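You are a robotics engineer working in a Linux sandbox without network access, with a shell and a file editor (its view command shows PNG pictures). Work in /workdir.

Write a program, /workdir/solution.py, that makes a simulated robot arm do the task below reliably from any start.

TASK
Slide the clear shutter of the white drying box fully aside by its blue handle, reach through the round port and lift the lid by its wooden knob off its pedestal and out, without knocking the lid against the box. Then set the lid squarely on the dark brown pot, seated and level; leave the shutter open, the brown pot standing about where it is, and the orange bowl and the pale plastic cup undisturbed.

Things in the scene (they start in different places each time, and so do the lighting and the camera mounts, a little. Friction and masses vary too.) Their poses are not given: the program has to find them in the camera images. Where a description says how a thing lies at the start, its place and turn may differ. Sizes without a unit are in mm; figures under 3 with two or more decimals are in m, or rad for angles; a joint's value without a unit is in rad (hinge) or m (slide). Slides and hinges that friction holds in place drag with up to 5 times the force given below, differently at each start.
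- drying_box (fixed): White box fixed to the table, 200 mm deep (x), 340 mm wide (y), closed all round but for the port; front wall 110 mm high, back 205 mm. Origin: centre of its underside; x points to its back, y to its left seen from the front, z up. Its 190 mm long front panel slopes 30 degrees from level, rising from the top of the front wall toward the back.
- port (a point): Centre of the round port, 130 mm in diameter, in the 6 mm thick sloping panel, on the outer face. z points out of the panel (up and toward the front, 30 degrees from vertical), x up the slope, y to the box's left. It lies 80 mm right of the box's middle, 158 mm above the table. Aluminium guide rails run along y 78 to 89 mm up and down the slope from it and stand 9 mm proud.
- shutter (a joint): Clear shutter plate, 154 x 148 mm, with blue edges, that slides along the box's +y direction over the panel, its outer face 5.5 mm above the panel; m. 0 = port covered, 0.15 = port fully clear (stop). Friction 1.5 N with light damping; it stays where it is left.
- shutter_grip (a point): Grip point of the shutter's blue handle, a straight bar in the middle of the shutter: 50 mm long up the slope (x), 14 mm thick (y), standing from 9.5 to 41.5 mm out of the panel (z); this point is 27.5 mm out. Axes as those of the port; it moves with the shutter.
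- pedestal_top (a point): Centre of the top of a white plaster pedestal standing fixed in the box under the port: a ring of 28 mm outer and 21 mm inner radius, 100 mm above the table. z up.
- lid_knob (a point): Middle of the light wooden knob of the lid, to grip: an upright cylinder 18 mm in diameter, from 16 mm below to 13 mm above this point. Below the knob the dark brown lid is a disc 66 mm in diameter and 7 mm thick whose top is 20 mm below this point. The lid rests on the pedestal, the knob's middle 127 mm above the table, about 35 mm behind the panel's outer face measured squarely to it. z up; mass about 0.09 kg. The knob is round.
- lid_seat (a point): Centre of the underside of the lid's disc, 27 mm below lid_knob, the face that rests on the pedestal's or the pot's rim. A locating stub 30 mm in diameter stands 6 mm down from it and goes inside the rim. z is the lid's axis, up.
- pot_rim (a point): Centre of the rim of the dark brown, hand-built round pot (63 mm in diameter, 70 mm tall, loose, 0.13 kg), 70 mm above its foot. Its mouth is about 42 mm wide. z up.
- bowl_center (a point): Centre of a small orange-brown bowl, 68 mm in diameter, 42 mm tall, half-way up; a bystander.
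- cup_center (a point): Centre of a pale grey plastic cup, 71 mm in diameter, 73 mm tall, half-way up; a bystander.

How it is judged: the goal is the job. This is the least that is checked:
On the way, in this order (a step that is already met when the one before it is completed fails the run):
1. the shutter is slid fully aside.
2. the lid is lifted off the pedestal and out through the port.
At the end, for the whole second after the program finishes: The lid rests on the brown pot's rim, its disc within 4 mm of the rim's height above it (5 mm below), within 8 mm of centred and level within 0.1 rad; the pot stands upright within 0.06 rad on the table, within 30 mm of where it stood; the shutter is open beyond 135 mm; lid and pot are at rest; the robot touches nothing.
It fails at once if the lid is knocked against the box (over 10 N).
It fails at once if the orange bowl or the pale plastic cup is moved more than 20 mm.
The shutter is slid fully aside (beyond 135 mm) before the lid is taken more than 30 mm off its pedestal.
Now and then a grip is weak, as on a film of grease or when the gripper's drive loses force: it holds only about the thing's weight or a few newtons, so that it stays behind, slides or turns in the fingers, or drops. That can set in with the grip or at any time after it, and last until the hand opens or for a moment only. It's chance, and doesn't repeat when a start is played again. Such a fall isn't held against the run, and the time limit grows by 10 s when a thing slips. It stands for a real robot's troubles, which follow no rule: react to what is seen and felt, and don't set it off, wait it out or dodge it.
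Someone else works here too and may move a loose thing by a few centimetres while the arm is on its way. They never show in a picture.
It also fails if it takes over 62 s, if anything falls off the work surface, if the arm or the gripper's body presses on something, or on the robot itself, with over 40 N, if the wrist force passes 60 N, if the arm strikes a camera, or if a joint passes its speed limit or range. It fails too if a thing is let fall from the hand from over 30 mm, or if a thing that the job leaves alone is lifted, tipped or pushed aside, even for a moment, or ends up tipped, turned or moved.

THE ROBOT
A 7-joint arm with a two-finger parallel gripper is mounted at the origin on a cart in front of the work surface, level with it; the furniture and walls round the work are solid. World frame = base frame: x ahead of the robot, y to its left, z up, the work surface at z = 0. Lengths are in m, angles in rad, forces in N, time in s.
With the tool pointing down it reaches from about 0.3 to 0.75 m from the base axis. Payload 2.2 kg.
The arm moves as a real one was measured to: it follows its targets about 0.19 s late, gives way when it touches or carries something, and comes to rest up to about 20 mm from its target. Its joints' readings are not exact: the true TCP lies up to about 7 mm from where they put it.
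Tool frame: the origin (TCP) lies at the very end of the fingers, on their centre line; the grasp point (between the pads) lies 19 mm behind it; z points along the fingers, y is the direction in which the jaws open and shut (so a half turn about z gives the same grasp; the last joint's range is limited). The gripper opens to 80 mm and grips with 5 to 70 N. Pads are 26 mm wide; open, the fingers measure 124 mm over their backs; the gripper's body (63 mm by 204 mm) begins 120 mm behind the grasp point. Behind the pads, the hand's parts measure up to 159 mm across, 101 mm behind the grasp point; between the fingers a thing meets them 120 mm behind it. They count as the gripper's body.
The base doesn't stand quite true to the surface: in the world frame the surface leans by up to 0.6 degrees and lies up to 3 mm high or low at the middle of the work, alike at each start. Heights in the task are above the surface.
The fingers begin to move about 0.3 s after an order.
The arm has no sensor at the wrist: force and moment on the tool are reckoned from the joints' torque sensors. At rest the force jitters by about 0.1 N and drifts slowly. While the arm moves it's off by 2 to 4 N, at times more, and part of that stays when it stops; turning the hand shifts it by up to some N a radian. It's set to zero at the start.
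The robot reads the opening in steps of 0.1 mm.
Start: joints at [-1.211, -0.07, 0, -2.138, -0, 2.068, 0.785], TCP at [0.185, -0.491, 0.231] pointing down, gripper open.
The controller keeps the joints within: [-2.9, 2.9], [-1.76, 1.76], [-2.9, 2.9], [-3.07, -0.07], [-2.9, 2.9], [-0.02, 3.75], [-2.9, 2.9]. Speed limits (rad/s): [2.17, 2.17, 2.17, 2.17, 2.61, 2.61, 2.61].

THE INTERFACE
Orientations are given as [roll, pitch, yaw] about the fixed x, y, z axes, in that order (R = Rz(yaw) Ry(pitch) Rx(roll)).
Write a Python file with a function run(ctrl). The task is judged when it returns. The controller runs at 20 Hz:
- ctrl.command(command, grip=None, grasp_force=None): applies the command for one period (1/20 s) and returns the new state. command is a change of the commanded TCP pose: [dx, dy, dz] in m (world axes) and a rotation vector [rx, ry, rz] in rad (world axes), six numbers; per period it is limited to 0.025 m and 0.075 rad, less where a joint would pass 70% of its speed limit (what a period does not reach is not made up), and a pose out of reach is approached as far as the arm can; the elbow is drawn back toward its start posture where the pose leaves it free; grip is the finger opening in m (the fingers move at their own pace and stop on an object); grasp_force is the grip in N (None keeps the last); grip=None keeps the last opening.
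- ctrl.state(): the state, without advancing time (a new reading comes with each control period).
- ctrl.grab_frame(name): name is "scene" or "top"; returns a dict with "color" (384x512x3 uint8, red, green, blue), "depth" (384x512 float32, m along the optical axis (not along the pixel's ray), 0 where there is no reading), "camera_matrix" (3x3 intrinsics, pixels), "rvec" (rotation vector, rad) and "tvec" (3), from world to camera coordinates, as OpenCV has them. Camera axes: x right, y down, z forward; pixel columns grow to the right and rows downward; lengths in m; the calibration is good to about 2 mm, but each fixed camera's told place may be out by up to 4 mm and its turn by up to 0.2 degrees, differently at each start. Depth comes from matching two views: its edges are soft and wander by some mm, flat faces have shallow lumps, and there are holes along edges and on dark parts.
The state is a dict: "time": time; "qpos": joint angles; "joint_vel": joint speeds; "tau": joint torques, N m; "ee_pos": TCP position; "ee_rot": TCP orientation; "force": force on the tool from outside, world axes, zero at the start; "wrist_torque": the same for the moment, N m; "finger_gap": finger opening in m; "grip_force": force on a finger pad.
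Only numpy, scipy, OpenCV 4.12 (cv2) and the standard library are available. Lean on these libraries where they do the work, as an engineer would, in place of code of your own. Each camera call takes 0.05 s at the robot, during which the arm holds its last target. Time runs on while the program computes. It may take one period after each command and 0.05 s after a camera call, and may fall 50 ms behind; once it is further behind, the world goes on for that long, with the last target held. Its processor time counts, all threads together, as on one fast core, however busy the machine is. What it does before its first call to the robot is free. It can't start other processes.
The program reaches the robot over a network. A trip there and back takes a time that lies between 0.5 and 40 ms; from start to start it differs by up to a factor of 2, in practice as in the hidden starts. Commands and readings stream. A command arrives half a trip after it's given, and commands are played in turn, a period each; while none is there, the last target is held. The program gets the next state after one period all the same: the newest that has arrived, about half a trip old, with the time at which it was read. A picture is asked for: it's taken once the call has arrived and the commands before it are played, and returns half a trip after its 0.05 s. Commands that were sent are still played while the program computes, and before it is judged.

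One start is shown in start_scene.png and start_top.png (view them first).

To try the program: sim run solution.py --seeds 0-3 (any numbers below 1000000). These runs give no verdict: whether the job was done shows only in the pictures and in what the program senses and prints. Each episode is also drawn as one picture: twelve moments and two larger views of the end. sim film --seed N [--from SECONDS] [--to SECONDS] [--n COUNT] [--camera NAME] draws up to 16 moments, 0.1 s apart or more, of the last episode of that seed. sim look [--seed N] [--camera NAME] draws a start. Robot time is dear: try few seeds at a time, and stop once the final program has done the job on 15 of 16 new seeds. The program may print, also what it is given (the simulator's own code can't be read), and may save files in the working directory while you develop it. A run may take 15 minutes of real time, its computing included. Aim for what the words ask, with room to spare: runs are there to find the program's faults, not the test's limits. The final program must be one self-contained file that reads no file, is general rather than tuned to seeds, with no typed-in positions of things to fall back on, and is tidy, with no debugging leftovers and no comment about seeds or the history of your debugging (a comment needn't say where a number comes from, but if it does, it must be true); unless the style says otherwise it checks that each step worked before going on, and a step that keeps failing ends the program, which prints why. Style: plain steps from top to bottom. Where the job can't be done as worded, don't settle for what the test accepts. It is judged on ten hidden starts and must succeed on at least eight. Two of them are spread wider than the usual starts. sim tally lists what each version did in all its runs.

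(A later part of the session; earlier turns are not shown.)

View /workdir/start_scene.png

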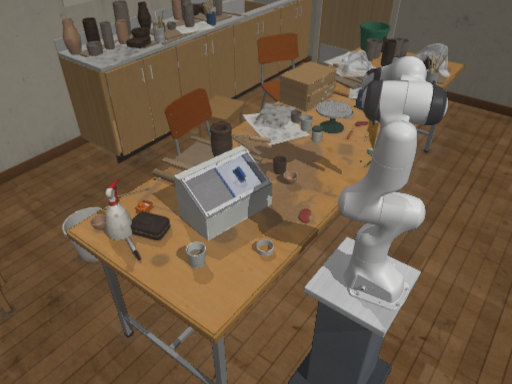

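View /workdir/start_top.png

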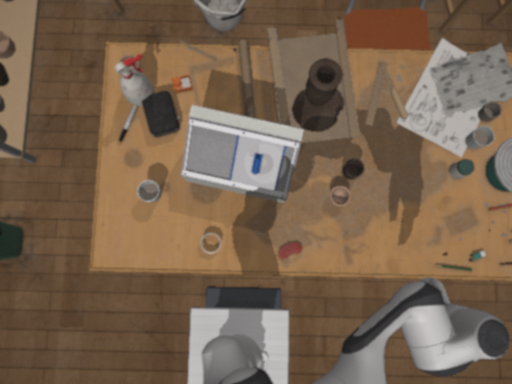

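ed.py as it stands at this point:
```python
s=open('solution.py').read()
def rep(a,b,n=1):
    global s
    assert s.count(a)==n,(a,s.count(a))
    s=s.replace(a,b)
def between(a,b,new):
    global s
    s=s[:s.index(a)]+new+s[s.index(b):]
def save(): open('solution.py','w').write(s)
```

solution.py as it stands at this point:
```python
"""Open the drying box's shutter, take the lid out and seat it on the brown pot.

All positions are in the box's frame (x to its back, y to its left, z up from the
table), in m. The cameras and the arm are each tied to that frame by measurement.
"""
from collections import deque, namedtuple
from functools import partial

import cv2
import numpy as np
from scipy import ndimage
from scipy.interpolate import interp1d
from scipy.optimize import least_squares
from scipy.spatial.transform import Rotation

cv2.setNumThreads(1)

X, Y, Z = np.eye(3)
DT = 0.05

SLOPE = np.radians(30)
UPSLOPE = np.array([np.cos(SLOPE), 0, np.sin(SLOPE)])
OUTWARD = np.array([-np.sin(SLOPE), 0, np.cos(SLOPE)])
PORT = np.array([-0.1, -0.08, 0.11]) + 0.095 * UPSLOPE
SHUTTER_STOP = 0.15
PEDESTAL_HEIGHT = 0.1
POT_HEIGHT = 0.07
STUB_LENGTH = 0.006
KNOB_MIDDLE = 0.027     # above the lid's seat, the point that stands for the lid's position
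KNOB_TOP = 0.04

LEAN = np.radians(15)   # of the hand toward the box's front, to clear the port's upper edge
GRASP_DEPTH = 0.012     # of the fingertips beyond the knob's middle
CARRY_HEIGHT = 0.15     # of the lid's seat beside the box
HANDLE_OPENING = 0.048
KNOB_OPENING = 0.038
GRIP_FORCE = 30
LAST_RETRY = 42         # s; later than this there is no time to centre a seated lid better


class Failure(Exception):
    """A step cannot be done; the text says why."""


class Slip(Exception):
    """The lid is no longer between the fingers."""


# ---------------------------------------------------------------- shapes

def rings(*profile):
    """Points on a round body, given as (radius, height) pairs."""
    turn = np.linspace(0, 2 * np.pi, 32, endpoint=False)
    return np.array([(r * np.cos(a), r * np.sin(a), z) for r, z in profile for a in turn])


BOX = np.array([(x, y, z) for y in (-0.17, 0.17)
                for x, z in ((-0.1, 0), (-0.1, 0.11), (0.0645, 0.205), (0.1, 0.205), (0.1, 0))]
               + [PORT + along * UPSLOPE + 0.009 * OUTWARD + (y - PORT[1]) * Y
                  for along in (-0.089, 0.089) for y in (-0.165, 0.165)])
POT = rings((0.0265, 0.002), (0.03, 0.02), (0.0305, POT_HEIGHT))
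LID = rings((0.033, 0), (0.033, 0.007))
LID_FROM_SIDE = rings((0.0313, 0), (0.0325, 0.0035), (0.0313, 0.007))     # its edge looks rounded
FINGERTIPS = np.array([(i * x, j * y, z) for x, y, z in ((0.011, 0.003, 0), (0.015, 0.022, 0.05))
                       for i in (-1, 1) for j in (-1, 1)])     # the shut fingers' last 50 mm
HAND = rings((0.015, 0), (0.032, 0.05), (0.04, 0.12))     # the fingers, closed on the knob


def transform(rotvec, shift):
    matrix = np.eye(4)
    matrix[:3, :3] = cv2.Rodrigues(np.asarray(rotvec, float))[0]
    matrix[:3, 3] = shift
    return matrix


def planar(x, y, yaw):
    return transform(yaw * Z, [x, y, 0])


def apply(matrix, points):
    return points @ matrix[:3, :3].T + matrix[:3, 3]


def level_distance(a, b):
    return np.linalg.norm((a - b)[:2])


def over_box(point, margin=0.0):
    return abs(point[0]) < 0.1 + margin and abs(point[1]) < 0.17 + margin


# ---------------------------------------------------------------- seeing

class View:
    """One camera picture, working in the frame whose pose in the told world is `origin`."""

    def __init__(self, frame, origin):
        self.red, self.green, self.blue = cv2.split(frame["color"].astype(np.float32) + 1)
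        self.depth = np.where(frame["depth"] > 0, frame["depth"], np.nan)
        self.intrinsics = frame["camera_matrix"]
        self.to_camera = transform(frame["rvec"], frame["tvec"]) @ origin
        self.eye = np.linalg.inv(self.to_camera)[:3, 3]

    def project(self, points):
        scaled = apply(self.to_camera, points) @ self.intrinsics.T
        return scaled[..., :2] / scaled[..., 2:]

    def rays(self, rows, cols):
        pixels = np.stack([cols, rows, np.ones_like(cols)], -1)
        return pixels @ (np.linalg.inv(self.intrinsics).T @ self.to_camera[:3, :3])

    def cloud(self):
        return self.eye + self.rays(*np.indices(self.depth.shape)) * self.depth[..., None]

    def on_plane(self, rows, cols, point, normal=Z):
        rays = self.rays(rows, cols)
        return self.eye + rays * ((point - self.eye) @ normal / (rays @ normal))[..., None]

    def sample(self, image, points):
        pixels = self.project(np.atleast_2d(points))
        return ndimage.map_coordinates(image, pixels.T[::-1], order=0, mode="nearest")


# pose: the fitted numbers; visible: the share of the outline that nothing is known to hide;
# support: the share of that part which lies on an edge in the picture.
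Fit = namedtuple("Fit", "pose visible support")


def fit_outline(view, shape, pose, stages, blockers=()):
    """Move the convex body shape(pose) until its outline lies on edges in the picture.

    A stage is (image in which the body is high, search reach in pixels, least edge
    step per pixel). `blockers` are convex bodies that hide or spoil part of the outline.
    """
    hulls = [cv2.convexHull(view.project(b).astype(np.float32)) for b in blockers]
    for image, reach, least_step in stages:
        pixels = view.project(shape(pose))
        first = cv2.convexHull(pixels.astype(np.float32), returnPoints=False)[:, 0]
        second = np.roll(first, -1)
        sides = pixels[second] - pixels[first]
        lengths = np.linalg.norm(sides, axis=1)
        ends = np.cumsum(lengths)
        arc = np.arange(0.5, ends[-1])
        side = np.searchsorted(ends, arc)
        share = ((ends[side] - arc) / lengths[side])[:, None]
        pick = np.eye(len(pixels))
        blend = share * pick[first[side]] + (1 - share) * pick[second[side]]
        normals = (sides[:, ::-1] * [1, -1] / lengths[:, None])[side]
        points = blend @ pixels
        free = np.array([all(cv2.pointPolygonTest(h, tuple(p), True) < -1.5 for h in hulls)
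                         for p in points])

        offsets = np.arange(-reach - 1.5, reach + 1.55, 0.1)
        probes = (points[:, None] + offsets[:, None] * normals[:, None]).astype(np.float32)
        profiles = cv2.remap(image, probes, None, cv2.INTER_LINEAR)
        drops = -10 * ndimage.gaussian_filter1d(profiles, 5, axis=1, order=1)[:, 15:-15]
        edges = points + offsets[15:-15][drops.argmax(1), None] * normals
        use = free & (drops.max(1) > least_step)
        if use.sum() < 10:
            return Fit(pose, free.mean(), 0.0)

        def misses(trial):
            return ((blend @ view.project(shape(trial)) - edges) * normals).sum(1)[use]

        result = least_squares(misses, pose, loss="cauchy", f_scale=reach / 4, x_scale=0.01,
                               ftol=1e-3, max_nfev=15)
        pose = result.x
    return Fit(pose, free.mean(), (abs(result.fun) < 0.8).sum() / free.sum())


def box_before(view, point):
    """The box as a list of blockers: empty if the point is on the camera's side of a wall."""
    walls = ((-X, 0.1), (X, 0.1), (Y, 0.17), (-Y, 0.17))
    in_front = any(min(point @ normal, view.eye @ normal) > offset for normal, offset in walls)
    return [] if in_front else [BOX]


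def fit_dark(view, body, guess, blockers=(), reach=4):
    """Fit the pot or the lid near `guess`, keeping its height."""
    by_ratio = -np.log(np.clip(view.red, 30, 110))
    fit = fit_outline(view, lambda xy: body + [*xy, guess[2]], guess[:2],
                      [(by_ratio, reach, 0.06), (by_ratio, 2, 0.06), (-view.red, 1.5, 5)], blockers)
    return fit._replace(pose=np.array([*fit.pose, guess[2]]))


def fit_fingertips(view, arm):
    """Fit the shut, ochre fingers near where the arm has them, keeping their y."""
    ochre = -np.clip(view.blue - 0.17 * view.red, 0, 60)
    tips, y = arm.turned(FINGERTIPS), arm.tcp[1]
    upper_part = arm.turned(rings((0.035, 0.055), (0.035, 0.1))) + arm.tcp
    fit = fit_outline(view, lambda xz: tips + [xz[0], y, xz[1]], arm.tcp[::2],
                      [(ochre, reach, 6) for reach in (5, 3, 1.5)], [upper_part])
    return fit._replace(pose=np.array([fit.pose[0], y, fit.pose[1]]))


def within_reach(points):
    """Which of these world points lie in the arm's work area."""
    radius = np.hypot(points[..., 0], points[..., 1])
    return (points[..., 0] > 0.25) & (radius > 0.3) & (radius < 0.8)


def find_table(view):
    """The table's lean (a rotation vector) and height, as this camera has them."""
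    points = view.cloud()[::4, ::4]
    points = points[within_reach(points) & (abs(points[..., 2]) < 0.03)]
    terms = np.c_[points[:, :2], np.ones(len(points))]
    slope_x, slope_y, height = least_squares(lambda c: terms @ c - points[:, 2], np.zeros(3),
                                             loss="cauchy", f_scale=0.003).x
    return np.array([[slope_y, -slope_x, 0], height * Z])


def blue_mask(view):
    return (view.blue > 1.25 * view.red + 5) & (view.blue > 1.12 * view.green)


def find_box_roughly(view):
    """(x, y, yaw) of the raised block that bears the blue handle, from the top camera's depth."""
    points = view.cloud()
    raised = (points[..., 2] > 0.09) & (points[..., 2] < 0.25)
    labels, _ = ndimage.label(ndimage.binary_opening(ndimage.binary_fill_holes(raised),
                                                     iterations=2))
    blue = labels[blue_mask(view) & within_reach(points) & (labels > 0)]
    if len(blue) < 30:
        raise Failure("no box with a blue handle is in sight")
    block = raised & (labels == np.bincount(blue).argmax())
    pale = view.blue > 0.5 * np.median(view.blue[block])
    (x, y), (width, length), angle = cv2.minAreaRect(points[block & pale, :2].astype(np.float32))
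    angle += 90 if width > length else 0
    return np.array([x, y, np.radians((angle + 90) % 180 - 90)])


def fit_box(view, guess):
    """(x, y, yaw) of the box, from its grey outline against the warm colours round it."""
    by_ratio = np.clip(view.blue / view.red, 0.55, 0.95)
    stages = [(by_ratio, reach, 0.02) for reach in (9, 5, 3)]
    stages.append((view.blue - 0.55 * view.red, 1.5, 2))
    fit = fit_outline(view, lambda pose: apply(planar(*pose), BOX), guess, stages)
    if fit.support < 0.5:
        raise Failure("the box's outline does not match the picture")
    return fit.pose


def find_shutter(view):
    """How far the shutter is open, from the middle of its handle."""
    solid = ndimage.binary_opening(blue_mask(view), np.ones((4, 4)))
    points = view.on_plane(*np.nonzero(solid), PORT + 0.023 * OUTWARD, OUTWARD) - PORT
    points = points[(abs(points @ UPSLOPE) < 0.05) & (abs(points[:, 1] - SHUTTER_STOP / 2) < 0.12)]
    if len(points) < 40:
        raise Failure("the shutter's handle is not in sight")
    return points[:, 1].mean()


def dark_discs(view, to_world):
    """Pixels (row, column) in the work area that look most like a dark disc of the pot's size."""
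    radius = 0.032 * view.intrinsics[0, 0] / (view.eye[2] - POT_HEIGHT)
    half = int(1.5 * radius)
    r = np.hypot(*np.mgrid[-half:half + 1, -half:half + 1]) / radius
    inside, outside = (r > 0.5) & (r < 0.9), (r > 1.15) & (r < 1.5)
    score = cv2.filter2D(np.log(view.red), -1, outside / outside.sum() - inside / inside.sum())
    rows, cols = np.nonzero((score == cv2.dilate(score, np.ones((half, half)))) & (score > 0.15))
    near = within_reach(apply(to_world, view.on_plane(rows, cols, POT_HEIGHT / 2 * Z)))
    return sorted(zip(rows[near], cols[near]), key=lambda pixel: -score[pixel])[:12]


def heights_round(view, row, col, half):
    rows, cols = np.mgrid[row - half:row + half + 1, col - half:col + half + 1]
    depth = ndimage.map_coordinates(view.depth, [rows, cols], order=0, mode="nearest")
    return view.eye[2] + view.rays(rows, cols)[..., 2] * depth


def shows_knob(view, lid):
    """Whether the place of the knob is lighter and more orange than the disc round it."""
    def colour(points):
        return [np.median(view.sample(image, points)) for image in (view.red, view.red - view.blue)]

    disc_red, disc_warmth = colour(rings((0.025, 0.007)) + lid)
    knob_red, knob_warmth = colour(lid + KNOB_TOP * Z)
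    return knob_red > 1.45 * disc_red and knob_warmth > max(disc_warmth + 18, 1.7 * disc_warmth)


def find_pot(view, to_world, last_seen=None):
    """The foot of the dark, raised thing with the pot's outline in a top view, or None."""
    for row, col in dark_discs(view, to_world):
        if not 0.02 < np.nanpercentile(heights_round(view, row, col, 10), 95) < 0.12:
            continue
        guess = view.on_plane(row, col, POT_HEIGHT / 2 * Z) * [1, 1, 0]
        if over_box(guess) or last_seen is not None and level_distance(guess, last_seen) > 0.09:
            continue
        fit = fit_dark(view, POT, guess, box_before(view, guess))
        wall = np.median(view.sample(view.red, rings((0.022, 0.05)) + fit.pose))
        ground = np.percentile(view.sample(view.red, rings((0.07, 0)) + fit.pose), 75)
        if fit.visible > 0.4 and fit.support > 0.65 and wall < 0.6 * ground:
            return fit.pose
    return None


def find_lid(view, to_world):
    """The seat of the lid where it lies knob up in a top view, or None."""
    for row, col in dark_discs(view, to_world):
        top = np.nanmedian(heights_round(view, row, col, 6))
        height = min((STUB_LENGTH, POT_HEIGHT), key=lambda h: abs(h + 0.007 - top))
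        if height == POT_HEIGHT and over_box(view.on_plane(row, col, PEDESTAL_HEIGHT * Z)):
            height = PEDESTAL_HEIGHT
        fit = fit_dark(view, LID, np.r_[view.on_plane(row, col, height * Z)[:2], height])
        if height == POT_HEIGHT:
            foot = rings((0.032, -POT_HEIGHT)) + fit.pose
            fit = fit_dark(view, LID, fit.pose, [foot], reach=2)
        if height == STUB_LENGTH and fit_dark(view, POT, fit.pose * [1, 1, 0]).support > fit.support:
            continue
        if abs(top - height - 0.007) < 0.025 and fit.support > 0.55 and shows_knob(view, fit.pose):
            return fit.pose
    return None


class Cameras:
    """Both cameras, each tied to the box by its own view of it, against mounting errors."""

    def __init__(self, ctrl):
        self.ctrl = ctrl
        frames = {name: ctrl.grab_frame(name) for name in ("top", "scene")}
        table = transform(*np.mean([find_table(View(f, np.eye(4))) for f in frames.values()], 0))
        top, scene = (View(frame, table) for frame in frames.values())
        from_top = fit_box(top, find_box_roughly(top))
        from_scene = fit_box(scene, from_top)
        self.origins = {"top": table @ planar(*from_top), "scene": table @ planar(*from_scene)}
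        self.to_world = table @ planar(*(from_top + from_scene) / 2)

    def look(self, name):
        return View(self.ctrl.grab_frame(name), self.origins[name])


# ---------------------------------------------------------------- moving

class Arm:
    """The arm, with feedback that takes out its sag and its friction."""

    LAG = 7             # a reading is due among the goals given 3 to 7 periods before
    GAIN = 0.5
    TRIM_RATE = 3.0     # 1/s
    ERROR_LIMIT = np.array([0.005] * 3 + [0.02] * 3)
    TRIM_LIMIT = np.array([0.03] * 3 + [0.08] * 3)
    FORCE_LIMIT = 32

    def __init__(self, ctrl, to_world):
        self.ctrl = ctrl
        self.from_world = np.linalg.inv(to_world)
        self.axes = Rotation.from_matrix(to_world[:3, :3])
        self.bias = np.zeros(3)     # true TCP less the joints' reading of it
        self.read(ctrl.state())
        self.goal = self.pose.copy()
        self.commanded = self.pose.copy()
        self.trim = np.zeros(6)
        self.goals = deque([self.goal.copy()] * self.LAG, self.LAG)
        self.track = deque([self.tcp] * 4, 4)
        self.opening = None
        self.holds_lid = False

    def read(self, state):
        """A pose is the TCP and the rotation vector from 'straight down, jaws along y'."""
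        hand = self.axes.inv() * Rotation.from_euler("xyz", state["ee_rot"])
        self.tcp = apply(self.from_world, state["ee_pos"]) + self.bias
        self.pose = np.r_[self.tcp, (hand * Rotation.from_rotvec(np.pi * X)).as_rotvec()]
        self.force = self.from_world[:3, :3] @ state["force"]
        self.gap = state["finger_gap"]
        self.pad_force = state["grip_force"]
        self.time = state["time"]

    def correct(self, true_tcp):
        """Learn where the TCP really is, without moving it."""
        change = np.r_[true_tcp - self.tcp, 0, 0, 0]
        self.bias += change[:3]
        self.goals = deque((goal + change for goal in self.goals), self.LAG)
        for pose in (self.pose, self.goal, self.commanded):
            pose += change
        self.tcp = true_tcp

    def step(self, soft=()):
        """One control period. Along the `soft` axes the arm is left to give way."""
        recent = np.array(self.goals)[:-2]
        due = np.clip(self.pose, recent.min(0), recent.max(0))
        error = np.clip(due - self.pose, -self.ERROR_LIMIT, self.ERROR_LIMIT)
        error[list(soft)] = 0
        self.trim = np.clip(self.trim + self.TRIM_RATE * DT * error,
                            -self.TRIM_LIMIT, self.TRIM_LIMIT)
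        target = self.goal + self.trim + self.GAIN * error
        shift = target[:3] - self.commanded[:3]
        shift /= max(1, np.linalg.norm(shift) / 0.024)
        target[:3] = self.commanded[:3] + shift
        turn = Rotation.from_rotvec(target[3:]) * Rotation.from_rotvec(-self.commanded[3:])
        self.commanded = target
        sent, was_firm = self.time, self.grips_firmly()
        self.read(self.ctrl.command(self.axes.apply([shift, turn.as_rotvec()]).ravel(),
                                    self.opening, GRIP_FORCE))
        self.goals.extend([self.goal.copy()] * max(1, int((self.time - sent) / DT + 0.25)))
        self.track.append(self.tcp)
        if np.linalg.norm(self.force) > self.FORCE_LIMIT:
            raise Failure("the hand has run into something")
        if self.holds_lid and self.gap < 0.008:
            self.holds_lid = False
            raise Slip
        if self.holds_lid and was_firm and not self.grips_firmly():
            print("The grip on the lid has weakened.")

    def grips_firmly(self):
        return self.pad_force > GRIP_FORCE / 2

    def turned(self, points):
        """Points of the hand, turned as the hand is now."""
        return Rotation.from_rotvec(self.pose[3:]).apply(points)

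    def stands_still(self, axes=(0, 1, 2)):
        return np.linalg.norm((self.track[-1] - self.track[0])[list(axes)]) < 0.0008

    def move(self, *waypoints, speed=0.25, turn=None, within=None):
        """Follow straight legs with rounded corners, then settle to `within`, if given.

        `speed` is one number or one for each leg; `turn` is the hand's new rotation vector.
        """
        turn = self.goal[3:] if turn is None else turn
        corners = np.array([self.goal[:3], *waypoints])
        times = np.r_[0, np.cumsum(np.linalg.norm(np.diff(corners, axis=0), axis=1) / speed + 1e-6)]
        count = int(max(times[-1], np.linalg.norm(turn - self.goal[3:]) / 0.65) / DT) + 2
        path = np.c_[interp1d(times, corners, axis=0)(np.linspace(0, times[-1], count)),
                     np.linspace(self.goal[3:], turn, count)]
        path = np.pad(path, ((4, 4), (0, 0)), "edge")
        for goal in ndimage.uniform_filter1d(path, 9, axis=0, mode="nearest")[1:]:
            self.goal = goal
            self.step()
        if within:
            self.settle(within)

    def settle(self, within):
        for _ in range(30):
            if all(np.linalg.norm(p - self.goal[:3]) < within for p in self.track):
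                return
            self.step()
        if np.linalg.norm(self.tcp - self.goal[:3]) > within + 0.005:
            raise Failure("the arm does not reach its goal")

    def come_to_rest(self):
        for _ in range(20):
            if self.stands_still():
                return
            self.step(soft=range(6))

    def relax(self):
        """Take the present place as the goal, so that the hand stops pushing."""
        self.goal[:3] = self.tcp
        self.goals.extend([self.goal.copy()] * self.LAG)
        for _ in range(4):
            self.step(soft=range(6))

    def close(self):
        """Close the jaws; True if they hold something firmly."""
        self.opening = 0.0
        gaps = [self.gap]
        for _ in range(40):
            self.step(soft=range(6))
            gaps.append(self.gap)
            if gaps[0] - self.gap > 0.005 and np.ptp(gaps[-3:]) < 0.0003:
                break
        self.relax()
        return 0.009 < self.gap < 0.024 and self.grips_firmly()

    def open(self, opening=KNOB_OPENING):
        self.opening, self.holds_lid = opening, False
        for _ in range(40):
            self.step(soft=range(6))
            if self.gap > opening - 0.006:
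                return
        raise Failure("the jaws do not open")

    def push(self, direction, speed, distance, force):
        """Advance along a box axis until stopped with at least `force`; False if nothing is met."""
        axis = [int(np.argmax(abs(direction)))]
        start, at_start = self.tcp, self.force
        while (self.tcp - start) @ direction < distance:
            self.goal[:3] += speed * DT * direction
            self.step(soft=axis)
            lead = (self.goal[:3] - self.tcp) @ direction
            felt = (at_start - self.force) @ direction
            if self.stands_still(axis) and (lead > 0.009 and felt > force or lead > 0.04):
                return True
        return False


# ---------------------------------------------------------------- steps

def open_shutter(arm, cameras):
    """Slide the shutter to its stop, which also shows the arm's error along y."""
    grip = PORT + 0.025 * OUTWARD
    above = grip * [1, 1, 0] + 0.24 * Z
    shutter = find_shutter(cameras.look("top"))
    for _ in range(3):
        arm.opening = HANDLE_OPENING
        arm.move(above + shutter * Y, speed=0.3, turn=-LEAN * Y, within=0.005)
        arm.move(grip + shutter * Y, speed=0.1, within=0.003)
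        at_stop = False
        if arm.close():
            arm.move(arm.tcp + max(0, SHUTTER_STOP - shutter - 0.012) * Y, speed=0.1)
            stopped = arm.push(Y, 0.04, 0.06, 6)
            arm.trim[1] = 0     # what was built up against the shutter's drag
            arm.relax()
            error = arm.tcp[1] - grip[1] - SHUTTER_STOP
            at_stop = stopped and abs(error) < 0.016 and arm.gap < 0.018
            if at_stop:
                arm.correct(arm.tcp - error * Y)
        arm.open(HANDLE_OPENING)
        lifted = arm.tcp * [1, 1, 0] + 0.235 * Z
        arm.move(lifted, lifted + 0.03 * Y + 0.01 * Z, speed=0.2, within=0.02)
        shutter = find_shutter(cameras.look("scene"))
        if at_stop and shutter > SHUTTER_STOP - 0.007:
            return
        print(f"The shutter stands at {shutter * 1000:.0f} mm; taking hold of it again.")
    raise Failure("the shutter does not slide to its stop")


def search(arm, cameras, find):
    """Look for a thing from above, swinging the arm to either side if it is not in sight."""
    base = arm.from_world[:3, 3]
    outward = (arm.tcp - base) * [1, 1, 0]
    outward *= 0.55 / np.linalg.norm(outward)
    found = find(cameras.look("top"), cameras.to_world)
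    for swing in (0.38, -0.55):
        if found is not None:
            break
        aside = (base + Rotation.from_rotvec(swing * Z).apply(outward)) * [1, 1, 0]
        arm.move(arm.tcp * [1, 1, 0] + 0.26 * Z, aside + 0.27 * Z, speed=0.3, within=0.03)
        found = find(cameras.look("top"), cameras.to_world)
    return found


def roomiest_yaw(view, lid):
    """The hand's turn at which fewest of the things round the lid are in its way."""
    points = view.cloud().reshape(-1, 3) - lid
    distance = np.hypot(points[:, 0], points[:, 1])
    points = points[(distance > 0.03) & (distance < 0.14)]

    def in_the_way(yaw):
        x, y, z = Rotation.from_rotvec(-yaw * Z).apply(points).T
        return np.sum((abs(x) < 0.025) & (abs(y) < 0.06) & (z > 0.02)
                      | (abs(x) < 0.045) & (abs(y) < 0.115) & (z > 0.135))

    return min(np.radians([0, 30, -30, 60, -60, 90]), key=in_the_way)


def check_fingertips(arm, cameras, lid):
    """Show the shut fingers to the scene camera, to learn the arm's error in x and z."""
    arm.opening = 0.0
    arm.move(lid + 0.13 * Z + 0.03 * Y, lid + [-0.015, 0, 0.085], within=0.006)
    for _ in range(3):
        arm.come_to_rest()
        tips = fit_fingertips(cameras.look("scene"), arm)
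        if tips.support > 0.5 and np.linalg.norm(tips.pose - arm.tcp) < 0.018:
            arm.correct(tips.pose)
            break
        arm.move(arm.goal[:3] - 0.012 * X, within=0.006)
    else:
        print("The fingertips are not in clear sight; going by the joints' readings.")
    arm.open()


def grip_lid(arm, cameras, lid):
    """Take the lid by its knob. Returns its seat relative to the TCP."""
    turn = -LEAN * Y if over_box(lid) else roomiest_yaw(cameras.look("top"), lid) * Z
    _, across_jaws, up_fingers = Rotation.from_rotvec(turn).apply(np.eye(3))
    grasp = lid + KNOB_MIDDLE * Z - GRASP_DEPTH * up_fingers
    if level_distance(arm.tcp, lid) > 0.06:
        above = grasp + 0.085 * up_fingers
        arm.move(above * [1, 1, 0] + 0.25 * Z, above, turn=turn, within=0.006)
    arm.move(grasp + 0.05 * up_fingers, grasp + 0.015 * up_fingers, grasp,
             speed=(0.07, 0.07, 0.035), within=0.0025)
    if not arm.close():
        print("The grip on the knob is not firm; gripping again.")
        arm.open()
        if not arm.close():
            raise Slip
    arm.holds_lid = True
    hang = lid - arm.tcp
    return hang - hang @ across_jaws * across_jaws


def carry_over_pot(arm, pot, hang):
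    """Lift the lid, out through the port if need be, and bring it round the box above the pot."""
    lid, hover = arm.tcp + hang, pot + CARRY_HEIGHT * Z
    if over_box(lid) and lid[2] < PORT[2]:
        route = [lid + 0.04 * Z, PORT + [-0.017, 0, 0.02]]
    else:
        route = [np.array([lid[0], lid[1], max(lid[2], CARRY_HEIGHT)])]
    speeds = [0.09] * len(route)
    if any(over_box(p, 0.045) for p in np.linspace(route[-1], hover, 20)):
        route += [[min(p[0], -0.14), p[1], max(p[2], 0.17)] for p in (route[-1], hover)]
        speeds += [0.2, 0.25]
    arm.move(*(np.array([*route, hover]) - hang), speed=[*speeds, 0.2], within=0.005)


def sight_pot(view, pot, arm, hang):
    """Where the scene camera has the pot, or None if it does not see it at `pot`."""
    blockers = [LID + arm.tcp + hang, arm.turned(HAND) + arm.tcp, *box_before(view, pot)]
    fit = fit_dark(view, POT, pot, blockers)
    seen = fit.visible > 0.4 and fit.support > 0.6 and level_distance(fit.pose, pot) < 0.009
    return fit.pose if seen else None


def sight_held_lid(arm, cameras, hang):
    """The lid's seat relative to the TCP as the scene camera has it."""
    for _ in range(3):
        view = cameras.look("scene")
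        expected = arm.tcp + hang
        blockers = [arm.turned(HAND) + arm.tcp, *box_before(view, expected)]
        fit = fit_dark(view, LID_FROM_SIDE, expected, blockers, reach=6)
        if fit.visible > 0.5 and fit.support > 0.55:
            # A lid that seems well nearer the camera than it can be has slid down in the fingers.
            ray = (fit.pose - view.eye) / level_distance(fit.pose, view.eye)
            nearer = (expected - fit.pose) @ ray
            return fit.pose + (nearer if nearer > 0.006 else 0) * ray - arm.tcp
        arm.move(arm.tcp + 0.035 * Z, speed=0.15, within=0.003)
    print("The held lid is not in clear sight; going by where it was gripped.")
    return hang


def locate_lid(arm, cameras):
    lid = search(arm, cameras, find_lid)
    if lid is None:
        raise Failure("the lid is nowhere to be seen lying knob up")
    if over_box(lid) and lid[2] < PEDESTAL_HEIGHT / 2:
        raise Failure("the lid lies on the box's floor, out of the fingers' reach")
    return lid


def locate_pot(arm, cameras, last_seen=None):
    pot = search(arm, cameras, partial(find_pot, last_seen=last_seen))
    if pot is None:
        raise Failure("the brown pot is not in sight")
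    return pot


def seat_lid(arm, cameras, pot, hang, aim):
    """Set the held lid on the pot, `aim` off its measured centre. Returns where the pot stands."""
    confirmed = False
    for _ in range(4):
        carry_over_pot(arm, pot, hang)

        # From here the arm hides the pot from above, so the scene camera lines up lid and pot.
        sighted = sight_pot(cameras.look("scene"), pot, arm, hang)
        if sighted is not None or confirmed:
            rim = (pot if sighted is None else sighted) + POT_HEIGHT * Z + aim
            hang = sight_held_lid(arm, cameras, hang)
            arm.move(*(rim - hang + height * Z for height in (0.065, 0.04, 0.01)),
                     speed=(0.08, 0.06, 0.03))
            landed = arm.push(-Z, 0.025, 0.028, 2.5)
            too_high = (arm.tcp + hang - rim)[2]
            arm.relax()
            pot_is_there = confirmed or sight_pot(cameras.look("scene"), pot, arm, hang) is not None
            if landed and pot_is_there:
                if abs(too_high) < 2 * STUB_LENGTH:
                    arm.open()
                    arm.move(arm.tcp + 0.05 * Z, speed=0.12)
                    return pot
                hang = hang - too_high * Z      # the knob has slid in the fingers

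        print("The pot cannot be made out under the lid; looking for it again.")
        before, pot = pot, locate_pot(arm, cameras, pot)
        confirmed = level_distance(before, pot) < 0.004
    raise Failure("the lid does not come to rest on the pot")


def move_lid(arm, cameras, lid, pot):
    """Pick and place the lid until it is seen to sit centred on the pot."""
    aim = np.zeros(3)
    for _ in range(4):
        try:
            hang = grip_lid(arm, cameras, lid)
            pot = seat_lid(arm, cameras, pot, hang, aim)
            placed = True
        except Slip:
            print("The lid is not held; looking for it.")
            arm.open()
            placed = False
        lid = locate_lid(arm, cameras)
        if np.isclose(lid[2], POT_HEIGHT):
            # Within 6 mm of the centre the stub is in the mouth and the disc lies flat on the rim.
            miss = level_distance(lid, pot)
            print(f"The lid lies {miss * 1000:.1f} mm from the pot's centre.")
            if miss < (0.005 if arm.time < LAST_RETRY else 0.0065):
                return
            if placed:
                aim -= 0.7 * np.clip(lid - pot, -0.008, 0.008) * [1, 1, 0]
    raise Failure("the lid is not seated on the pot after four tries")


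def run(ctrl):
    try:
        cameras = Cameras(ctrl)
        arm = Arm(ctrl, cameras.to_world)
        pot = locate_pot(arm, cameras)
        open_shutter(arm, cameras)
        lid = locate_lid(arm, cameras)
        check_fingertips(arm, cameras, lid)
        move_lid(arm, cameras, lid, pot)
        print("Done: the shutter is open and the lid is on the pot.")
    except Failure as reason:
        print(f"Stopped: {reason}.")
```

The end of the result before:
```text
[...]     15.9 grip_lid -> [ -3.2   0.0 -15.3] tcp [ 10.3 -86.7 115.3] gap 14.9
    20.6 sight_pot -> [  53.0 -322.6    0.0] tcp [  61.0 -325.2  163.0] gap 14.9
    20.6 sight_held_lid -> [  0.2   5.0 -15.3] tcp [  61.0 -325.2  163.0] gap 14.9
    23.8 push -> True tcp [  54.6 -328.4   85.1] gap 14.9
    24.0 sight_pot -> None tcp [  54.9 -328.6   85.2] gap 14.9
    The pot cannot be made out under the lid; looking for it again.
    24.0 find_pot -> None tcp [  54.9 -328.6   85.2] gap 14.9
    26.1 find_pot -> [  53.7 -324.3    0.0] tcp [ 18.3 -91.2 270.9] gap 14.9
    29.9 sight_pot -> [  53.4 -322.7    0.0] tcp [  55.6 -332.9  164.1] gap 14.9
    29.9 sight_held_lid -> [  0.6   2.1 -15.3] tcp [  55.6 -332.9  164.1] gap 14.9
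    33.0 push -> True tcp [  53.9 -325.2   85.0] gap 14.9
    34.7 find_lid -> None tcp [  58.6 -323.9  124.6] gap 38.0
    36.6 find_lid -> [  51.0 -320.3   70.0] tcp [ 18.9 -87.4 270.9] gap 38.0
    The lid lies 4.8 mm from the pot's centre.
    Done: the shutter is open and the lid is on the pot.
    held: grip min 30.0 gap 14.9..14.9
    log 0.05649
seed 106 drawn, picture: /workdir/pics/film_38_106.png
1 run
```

```bash
cd /workdir; cat > t8.py <<'E'
from solution import *
import pickle,glob
np.set_printoptions(suppress=True,precision=1,linewidth=200,floatmode='fixed')
class C:
    def __init__(s,F): s.F=iter(F)
    def grab_frame(s,n): return next(s.F)[2]
def crop(V,f,p,shapes):
    c=V.project(p).round().astype(int)-20;im=cv2.resize(cv2.convertScaleAbs(f['color'][c[1]:c[1]+40,c[0]:c[0]+40,::-1].copy(),alpha=1.3),None,fx=8,fy=8,interpolation=cv2.INTER_NEAREST)
    for sh in shapes: cv2.polylines(im,[cv2.convexHull(((V.project(sh)-c+.5)*8).astype('i4'))],True,(0,255,0))
    return im
ims=[]
L,F=pickle.load(open('data/r0.01290.pkl','rb'));cam=Cameras(C(F))
for n,t,f in F[-2:]:
    v=View(f,cam.origins[n]);l=np.array([-.129,.229,.07]);u,w=v.project(l);D=dark_discs(v,cam.to_world);k=int(np.argmin([np.hypot(a-w,b-u) for a,b in D]));r,c=D[k]
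    g=fit_dark(v,LID,v.on_plane(r,c,.07*Z));h=fit_dark(v,LID,g.pose,[rings((.032,-.07))+g.pose],2)
    print(k,r-w,c-u,np.nanmedian(heights_round(v,r,c,6)),g.pose*1e3,g[1:],h.pose*1e3,h[1:],shows_knob(v,h.pose));ims.append(crop(v,f,l,[LID+h.pose]))
L,F=pickle.load(open('data/r0.05649.pkl','rb'));cam=Cameras(C(F));p=np.array([.0535,-.323,0])
for n,t,f in [x for x in F if x[0]=='scene' and 20<x[1]<25][::2]+[F[0],F[-1]]:
    v=View(f,cam.origins[n]);ims.append(crop(v,f,p+.04*Z,[POT+p]))
cv2.imwrite('pics/crops4.png',np.hstack(ims))
for fn in sorted(glob.glob('data/r*.pkl')):
    L,F=pickle.load(open(fn,'rb'));cam=Cameras(C(F));v0=View(F[0][2],cam.origins['top']);p=find_pot(v0,cam.to_world)
    for n,t,f in F[::-1]:
        if n!='top': continue
        v=View(f,cam.origins[n]);l=find_lid(v,cam.to_world)
        if l is None or l[2]!=.07: continue
        u,w=v.project(l+.04*Z).round().astype(int);W=v.red[w-4:w+5,u-4:u+5];W=np.clip(W-.8*W.max(),0,None);r,c=ndimage.center_of_mass(W);k=v.on_plane(np.array(w-4+r),np.array(u-4+c),.11*Z)
        rim=fit_dark(v0,POT,p,[rings((.03,0))+p],2).pose
        j=fit_outline(v,lambda a:np.r_[LID+[*a,.07],POT[:64]+p],l[:2],[(-v.red,1.5,5)]*2).pose
        print(fn[5:-4],p[:2]*1e3,'lid',(l-p)[:2]*1e3,'knob',(k-p)[:2]*1e3,'joint',(j-p[:2])*1e3,'rim',(rim-p)[:2]*1e3);break
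E
python3 t8.py
```

View /workdir/pics/crops4.png

```text
0 6.803288022174371 8.50919999215381 0.035218893058700296 [-151.3  201.5   70.0] (np.float64(1.0), np.float64(0.5692307692307692)) [-152.1  196.7   70.0] (np.float64(0.47692307692307695), np.float64(0.6129032258064516)) False
0 6.803288022174371 8.50919999215381 0.026763386881601403 [-151.1  201.9   70.0] (np.float64(1.0), np.float64(0.7538461538461538)) [-152.1  197.2   70.0] (np.float64(0.46153846153846156), np.float64(0.6666666666666666)) False
r0.00532 [-134.8  353.8] lid [-0.9 -0.8] knob [-0.3  0.8] joint [-0.7 -0.8] rim [-0.7 -0.4]
r0.00582 [  9.3 250.1] lid [-0.9 -3.4] knob [ 0.1 -2.0] joint [-0.9 -3.3] rim [-0.4 -0.7]
r0.00716 [-122.8 -260.7] lid [-1.1  2.8] knob [-1.3  2.2] joint [-0.7  2.6] rim [-0.5  2.1]
r0.01051 [-130.9 -351.6] lid [ 0.1 -0.3] knob [ 0.9 -1.0] joint [ 0.4 -0.3] rim [-0.2 -0.5]
r0.01141 [-170.1  374.1] lid [-0.6 -0.9] knob [0.0 1.9] joint [-0.3 -0.8] rim [-0.3 -0.4]
r0.01397 [  5.6 325.2] lid [-3.6 -0.8] knob [-4.0 -0.1] joint [-3.6 -0.8] rim [-0.3  0.8]
r0.01577 [-220.4 -322.1] lid [-1.1 -1.1] knob [-0.4 -2.7] joint [-0.6 -1.1] rim [-1.0  0.4]
r0.01637 [-212.2  322.0] lid [-1.5 -1.0] knob [-1.5  1.7] joint [-1.6 -0.9] rim [-0.1 -0.9]
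r0.01810 [ -79.5 -448.3] lid [-0.8  4.0] knob [0.0 3.6] joint [-0.9  3.9] rim [-0.2  0.6]
r0.02046 [-196.3 -377.1] lid [-0.1  2.6] knob [0.4 0.5] joint [-0.2  2.5] rim [0.5 0.7]
r0.02447 [-112.3 -356.6] lid [-1.4  4.2] knob [-0.8  6.9] joint [-1.5  3.9] rim [-0.0  0.5]
r0.03012 [  77.6 -441.2] lid [-1.8  3.0] knob [-0.4  2.0] joint [-1.7  3.1] rim [-0.4  0.4]
r0.03929 [  30.4 -354.7] lid [-3.2  1.4] knob [-3.7  2.6] joint [-3.1  1.4] rim [-0.2 -0.2]
r0.04176 [-83.6 371.2] lid [-2.7 -1.9] knob [-1.8  0.2] joint [-2.6 -1.8] rim [ 0.0 -0.7]
r0.04186 [-62.7 316.8] lid [-2.4 -3.0] knob [-1.7 -1.2] joint [-2.3 -2.9] rim [ 0.5 -1.7]
r0.05649 [  53.6 -324.1] lid [-2.6  3.8] knob [-2.5  2.8] joint [-2.4  3.6] rim [-0.9  0.8]
```

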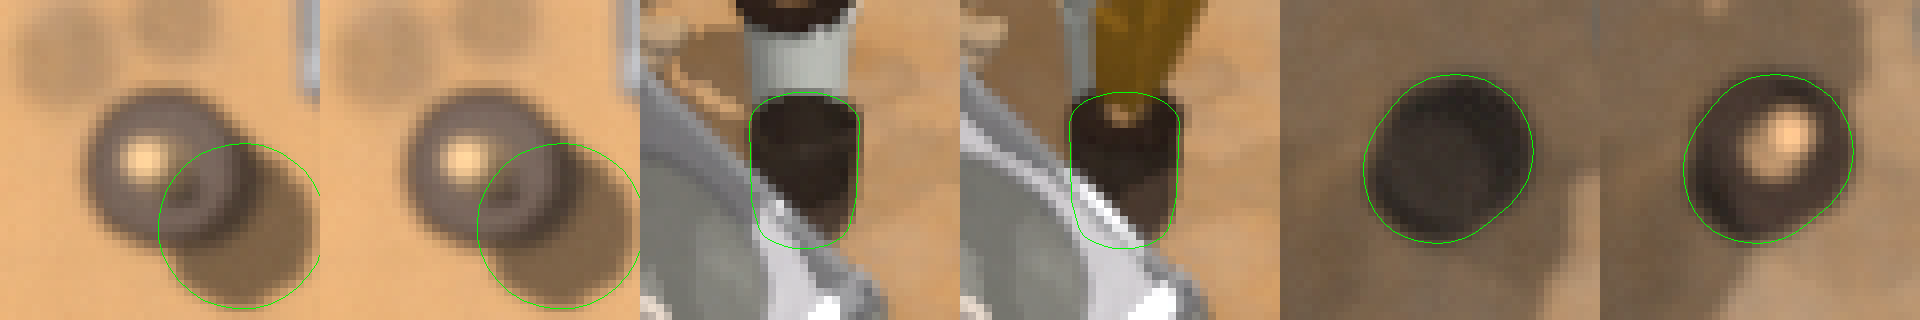

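```bash
cd /workdir; python3 - <<'E'
from ed import *
between("def dark_discs","def heights_round",'''def spots(view, to_world, image, inner, outer, least):
    """Pixels (row, column) in the work area round which the `inner` band stands at least `least`
    above the `outer` one, best first. A band is a range of radii in m.
    """
    pixel_size = (view.eye[2] - POT_HEIGHT) / view.intrinsics[0, 0]
    half = int(outer[1] / pixel_size)
    radius = np.hypot(*np.mgrid[-half:half + 1, -half:half + 1]) * pixel_size
    inside, outside = ((radius >= low) & (radius < high) for low, high in (inner, outer))
    score = cv2.filter2D(image, -1, inside / inside.sum() - outside / outside.sum())
    rows, cols = np.nonzero((score == cv2.dilate(score, np.ones((half, half)))) & (score > least))
    near = within_reach(apply(to_world, view.on_plane(rows, cols, POT_HEIGHT * Z)))
    return sorted(zip(rows[near], cols[near]), key=lambda pixel: -score[pixel])[:12]


''')
rep('''or None."""
    for row, col in dark_discs(view, to_world):
        if not''','''or None."""
    for row, col in spots(view, to_world, -np.log(view.red), (0.016, 0.029), (0.037, 0.048), 0.15):
        if not''')
between("def find_lid","class Cameras",'''def find_lid(view, to_world):
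    """The seat of the lid where it lies knob up in a top view, or None.

    Its height is that of the table, the pot or the pedestal, whichever the depth agrees with.
    """
    for row, col in spots(view, to_world, view.red - view.blue, (0, 0.008), (0.016, 0.025), 15):
        measured = np.nanmedian(heights_round(view, row, col, 6)) - 0.01
        in_box = over_box(view.on_plane(row, col, (PEDESTAL_HEIGHT + KNOB_TOP) * Z))
        height = min(STUB_LENGTH, PEDESTAL_HEIGHT if in_box else POT_HEIGHT,
                     key=lambda h: abs(h - measured))
        guess = np.r_[view.on_plane(row, col, (height + KNOB_TOP) * Z)[:2], height]
        if not (abs(measured - height) < 0.025 and shows_knob(view, guess)):
            continue
        pot_foot = [rings((0.032, -POT_HEIGHT)) + guess] if height == POT_HEIGHT else []
        fit = fit_dark(view, LID, guess, pot_foot, reach=3)
        if fit.support > 0.55 and level_distance(fit.pose, guess) < 0.014:
            return fit.pose
    return None


''')
rep('''    by_ratio = -np.log(np.clip(view.red, 30, 110))
''','''    own_red = np.percentile(view.sample(view.red, guess + 0.75 * body), 25)
    by_ratio = -np.log(np.clip(view.red, 30, max(110, 2 * own_red)))     # plays down shadows' edges
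''')
between("def sight_pot","def sight_held_lid",'''def sight_pot(arm, cameras, pot, hang):
    """Where the scene camera has the pot (None if not at `pot`), and whether that place is hidden."""
    view = cameras.look("scene")
    blockers = [LID + arm.tcp + hang, arm.turned(HAND) + arm.tcp, *box_before(view, pot)]
    fit = fit_dark(view, POT, pot, blockers)
    hidden = fit.visible < 0.4
    seen = not hidden and fit.support > 0.6 and level_distance(fit.pose, pot) < 0.009
    return fit.pose if seen else None, hidden


''')
rep('sighted = sight_pot(cameras.look("scene"), pot, arm, hang)','sighted, _ = sight_pot(arm, cameras, pot, hang)')
rep('''            pot_is_there = confirmed or sight_pot(cameras.look("scene"), pot, arm, hang) is not None
            if landed and pot_is_there:
''','''            sighted, hidden = sight_pot(arm, cameras, pot, hang)
            felt = hidden and abs(too_high) < STUB_LENGTH / 2
            if landed and (confirmed or sighted is not None or felt):
''')
rep("LAST_RETRY = 42 ","LAST_RETRY = 37 ")
rep("(0.005 if arm.time < LAST_RETRY else 0.0065)","(0.0055 if arm.time < LAST_RETRY else 0.0065)")
rep("rings((0.0313, 0), (0.0325, 0.0035), (0.0313, 0.007))","rings((0.032, 0.001), (0.0325, 0.0035), (0.032, 0.006))")
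save()
E
cat > t9.py <<'E'
from solution import *
import pickle,glob
class C:
    def __init__(s,F): s.F=iter(F)
    def grab_frame(s,n): return next(s.F)[2]
for fn in sorted(glob.glob('data/r*.pkl')):
    L,F=pickle.load(open(fn,'rb'));cam=Cameras(C(F));p=find_pot(View(F[0][2],cam.origins['top']),cam.to_world);print(fn[5:-4],(p[:2]*1e3).round(),end=' ')
    for n,t,f in F[3:]:
        if n!='top': continue
        v=View(f,cam.origins[n]);l=find_lid(v,cam.to_world)
        if l is None: print('-',end=' ');continue
        u,w=v.project(l+.04*Z);rank=int(np.argmin([np.hypot(a-w,b-u) for a,b in spots(v,cam.to_world,v.red-v.blue,(0,.008),(.016,.025),15)]))
        print('[z%d r%d s%.2f%s]'%(l[2]*1e3,rank,fit_dark(v,LID,l,[rings((.032,-.07))+l] if l[2]==.07 else [],3).support,' d%.1f'%(level_distance(l,p)*1e3) if l[2]==.07 else ''),end=' ')
    print()
E
python3 t9.py
```

```text
r0.00532 [-135.  354.] - [z100 r0 s0.79] - [z70 r1 s1.00 d1.3] 
r0.00582 [  9. 250.] - [z100 r1 s0.73] - [z6 r0 s0.89] [z6 r0 s0.97] - - - [z70 r1 s1.00 d3.4] 
r0.00716 [-123. -261.] - - - - - - - - - - - 
r0.01051 [-131. -352.] - [z100 r6 s0.87] - - 
r0.01141 [-170.  374.] [z100 r1 s0.97] - - [z70 r0 s1.00 d1.0] 
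r0.01290 [-131.  229.] - [z100 r0 s0.98] - [z70 r0 s1.00 d1.4] [z70 r0 s1.00 d1.4] 
r0.01397 [  6. 325.] - [z100 r0 s0.92] - [z100 r0 s0.95] - [z70 r0 s1.00 d3.4] [z70 r0 s1.00 d3.3] - [z70 r0 s1.00 d4.1] [z70 r0 s1.00 d4.1] - [z70 r0 s1.00 d3.7] 
r0.01577 [-220. -322.] - [z100 r9 s0.94] - - [z70 r4 s1.00 d1.5] 
r0.01637 [-212.  322.] - [z100 r3 s0.90] - [z70 r4 s1.00 d3.4] [z70 r4 s1.00 d3.3] - [z70 r4 s1.00 d2.0] [z70 r4 s1.00 d2.0] - [z70 r4 s1.00 d1.8] [z70 r4 s1.00 d1.9] 
r0.01810 [ -80. -448.] - [z100 r1 s0.89] - [z100 r0 s0.86] - - - [z70 r2 s1.00 d4.1] 
r0.02046 [-196. -377.] [z100 r0 s1.00] - - [z70 r0 s1.00 d4.0] [z70 r0 s1.00 d4.0] - - - [z70 r0 s1.00 d2.6] 
r0.02447 [-112. -357.] - [z100 r0 s0.84] - [z70 r0 s1.00 d4.5] 
r0.03012 [  78. -441.] - [z100 r0 s0.91] - [z70 r0 s1.00 d3.5] 
r0.03929 [  30. -355.] - [z100 r0 s0.66] - [z70 r1 s1.00 d3.3] [z70 r0 s1.00 d3.2] - [z70 r1 s1.00 d3.4] [z70 r1 s1.00 d3.4] - [z70 r0 s1.00 d3.6] [z70 r0 s1.00 d3.5] 
r0.04176 [-84. 371.] - [z100 r3 s1.00] - - - - - 
r0.04186 [-63. 317.] - [z100 r0 s1.00] - [z70 r2 s1.00 d5.1] [z70 r2 s1.00 d5.1] - [z70 r2 s1.00 d3.8] 
r0.05649 [  54. -324.] - [z100 r5 s0.94] - - - [z70 r0 s1.00 d4.6]
```

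```bash
cd /workdir; python3 - <<'E'
from ed import *
rep("-score[pixel])[:12]","-score[pixel])")
rep("(0.037, 0.048), 0.15)","(0.037, 0.048), 0.25)")
rep("(0.016, 0.025), 15)","(0.016, 0.024), 10)")
save()
E
sed -i 's/(.016,.025),15/(.016,.024),10/' t9.py; time python3 t9.py
```

```text
r0.00532 [-135.  354.] - [z100 r0 s0.79] - [z70 r1 s1.00 d1.3] 
r0.00582 [  9. 250.] - [z100 r1 s0.73] - [z6 r0 s0.89] [z6 r0 s0.97] - - - [z70 r1 s1.00 d3.4] 
r0.00716 [-123. -261.] - [z100 r30 s0.77] - [z70 r21 s1.00 d5.0] [z70 r21 s1.00 d5.2] - [z70 r19 s1.00 d3.5] [z70 r20 s0.97 d3.7] - [z70 r20 s1.00 d3.0] [z70 r22 s0.94 d2.9] 
r0.01051 [-131. -352.] - [z100 r5 s0.87] - [z70 r11 s1.00 d0.4] 
r0.01141 [-170.  374.] [z100 r1 s0.97] - - [z70 r0 s1.00 d1.0] 
r0.01290 [-131.  229.] - [z100 r0 s0.98] - [z70 r0 s1.00 d1.4] [z70 r0 s1.00 d1.4] 
r0.01397 [  6. 325.] - [z100 r0 s0.92] - [z100 r0 s0.95] - [z70 r0 s1.00 d3.4] [z70 r0 s1.00 d3.3] - [z70 r0 s1.00 d4.1] [z70 r0 s1.00 d4.1] - [z70 r0 s1.00 d3.7] 
r0.01577 [-220. -322.] - [z100 r9 s0.94] - [z70 r47 s0.76 d1.3] [z70 r4 s1.00 d1.5] 
r0.01637 [-212.  322.] - [z100 r3 s0.90] - [z70 r4 s1.00 d3.4] [z70 r4 s1.00 d3.3] - [z70 r4 s1.00 d2.0] [z70 r4 s1.00 d2.0] - [z70 r4 s1.00 d1.8] [z70 r4 s1.00 d1.9] 
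r0.01810 [ -80. -448.] - [z100 r1 s0.89] - [z100 r0 s0.86] - - - [z70 r2 s1.00 d4.1] 
r0.02046 [-196. -377.] [z100 r0 s1.00] - - [z70 r0 s1.00 d4.0] [z70 r0 s1.00 d4.0] - - - [z70 r0 s1.00 d2.6] 
r0.02447 [-112. -357.] - [z100 r0 s0.84] - [z70 r0 s1.00 d4.5] 
r0.03012 [  78. -441.] - [z100 r0 s0.91] - [z70 r0 s1.00 d3.5] 
r0.03929 [  30. -355.] - [z100 r0 s0.66] - [z70 r1 s1.00 d3.3] [z70 r0 s1.00 d3.2] - [z70 r0 s1.00 d3.4] [z70 r0 s1.00 d3.4] - [z70 r0 s1.00 d3.6] [z70 r0 s1.00 d3.5] 
r0.04176 [-84. 371.] - [z100 r3 s1.00] - [z70 r12 s0.92 d5.3] [z70 r12 s0.95 d5.2] - [z70 r11 s1.00 d3.1] 
r0.04186 [-63. 317.] - [z100 r0 s1.00] - [z70 r2 s1.00 d5.1] [z70 r2 s1.00 d5.1] - [z70 r2 s1.00 d3.8] 
r0.05649 [  54. -324.] - [z100 r4 s0.94] - - - [z70 r0 s1.00 d4.6] 

real	0m6.102s
user	0m6.493s
sys	0m0.220s
```

```bash
cd /workdir; python3 t9.py > a.txt; sed -i 's/if fit.support > 0.55 and level_distance(fit.pose, guess)/if fit.support > 0.45 and level_distance(fit.pose, guess)/' solution.py; python3 t9.py | diff - a.txt && sim run solution.py --seeds 200-207 | grep -v printed
```

```text
seed 200: ran (27.72 s)
  peaks (forces smoothed over 0.04 s; joint_speed as a share of its limit): {'wrist_N': 16.19, 'joint_speed': 0.26}
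    The lid lies 2.9 mm from the pot's centre.
    Done: the shutter is open and the lid is on the pot.
seed 201: ran (27.77 s)
  peaks (forces smoothed over 0.04 s; joint_speed as a share of its limit): {'wrist_N': 10.75, 'joint_speed': 0.27}
    The lid lies 3.3 mm from the pot's centre.
    Done: the shutter is open and the lid is on the pot.
seed 202: ran (27.78 s)
  peaks (forces smoothed over 0.04 s; joint_speed as a share of its limit): {'wrist_N': 10.43, 'joint_speed': 0.28}
    The lid lies 2.4 mm from the pot's centre.
    Done: the shutter is open and the lid is on the pot.
seed 203: ran (31.27 s)
  peaks (forces smoothed over 0.04 s; joint_speed as a share of its limit): {'wrist_N': 13.66, 'joint_speed': 0.31}
    The grip on the knob is not firm; gripping again.
    The grip on the lid has weakened.
    The lid lies 2.4 mm from the pot's centre.
    Done: the shutter is open and the lid is on the pot.
seed 204: ran (28.32 s)
  peaks (forces smoothed over 0.04 s; joint_speed as a share of its limit): {'wrist_N': 13.68, 'joint_speed': 0.31}
    The lid lies 2.6 mm from the pot's centre.
    Done: the shutter is open and the lid is on the pot.
seed 205: ran (35.63 s)
  peaks (forces smoothed over 0.04 s; joint_speed as a share of its limit): {'wrist_N': 13.36, 'joint_speed': 0.36}
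    The pot cannot be made out under the lid; looking for it again.
    The lid lies 2.9 mm from the pot's centre.
    Done: the shutter is open and the lid is on the pot.
seed 206: ran (27.84 s)
  peaks (forces smoothed over 0.04 s; joint_speed as a share of its limit): {'wrist_N': 9.97, 'joint_speed': 0.31}
    The lid lies 2.3 mm from the pot's centre.
    Done: the shutter is open and the lid is on the pot.
seed 207: ran (27.25 s)
  peaks (forces smoothed over 0.04 s; joint_speed as a share of its limit): {'wrist_N': 10.13, 'joint_speed': 0.26}
    The lid lies 3.3 mm from the pot's centre.
    Done: the shutter is open and the lid is on the pot.
seed 200 drawn, picture: /workdir/pics/film_46_200.png
seed 201 drawn, picture: /workdir/pics/film_46_201.png
seed 202 drawn, picture: /workdir/pics/film_46_202.png
seed 203 drawn, picture: /workdir/pics/film_46_203.png
seed 204 drawn, picture: /workdir/pics/film_46_204.png
seed 205 drawn, picture: /workdir/pics/film_46_205.png
seed 206 drawn, picture: /workdir/pics/film_46_206.png
seed 207 drawn, picture: /workdir/pics/film_46_207.png
8 run
```

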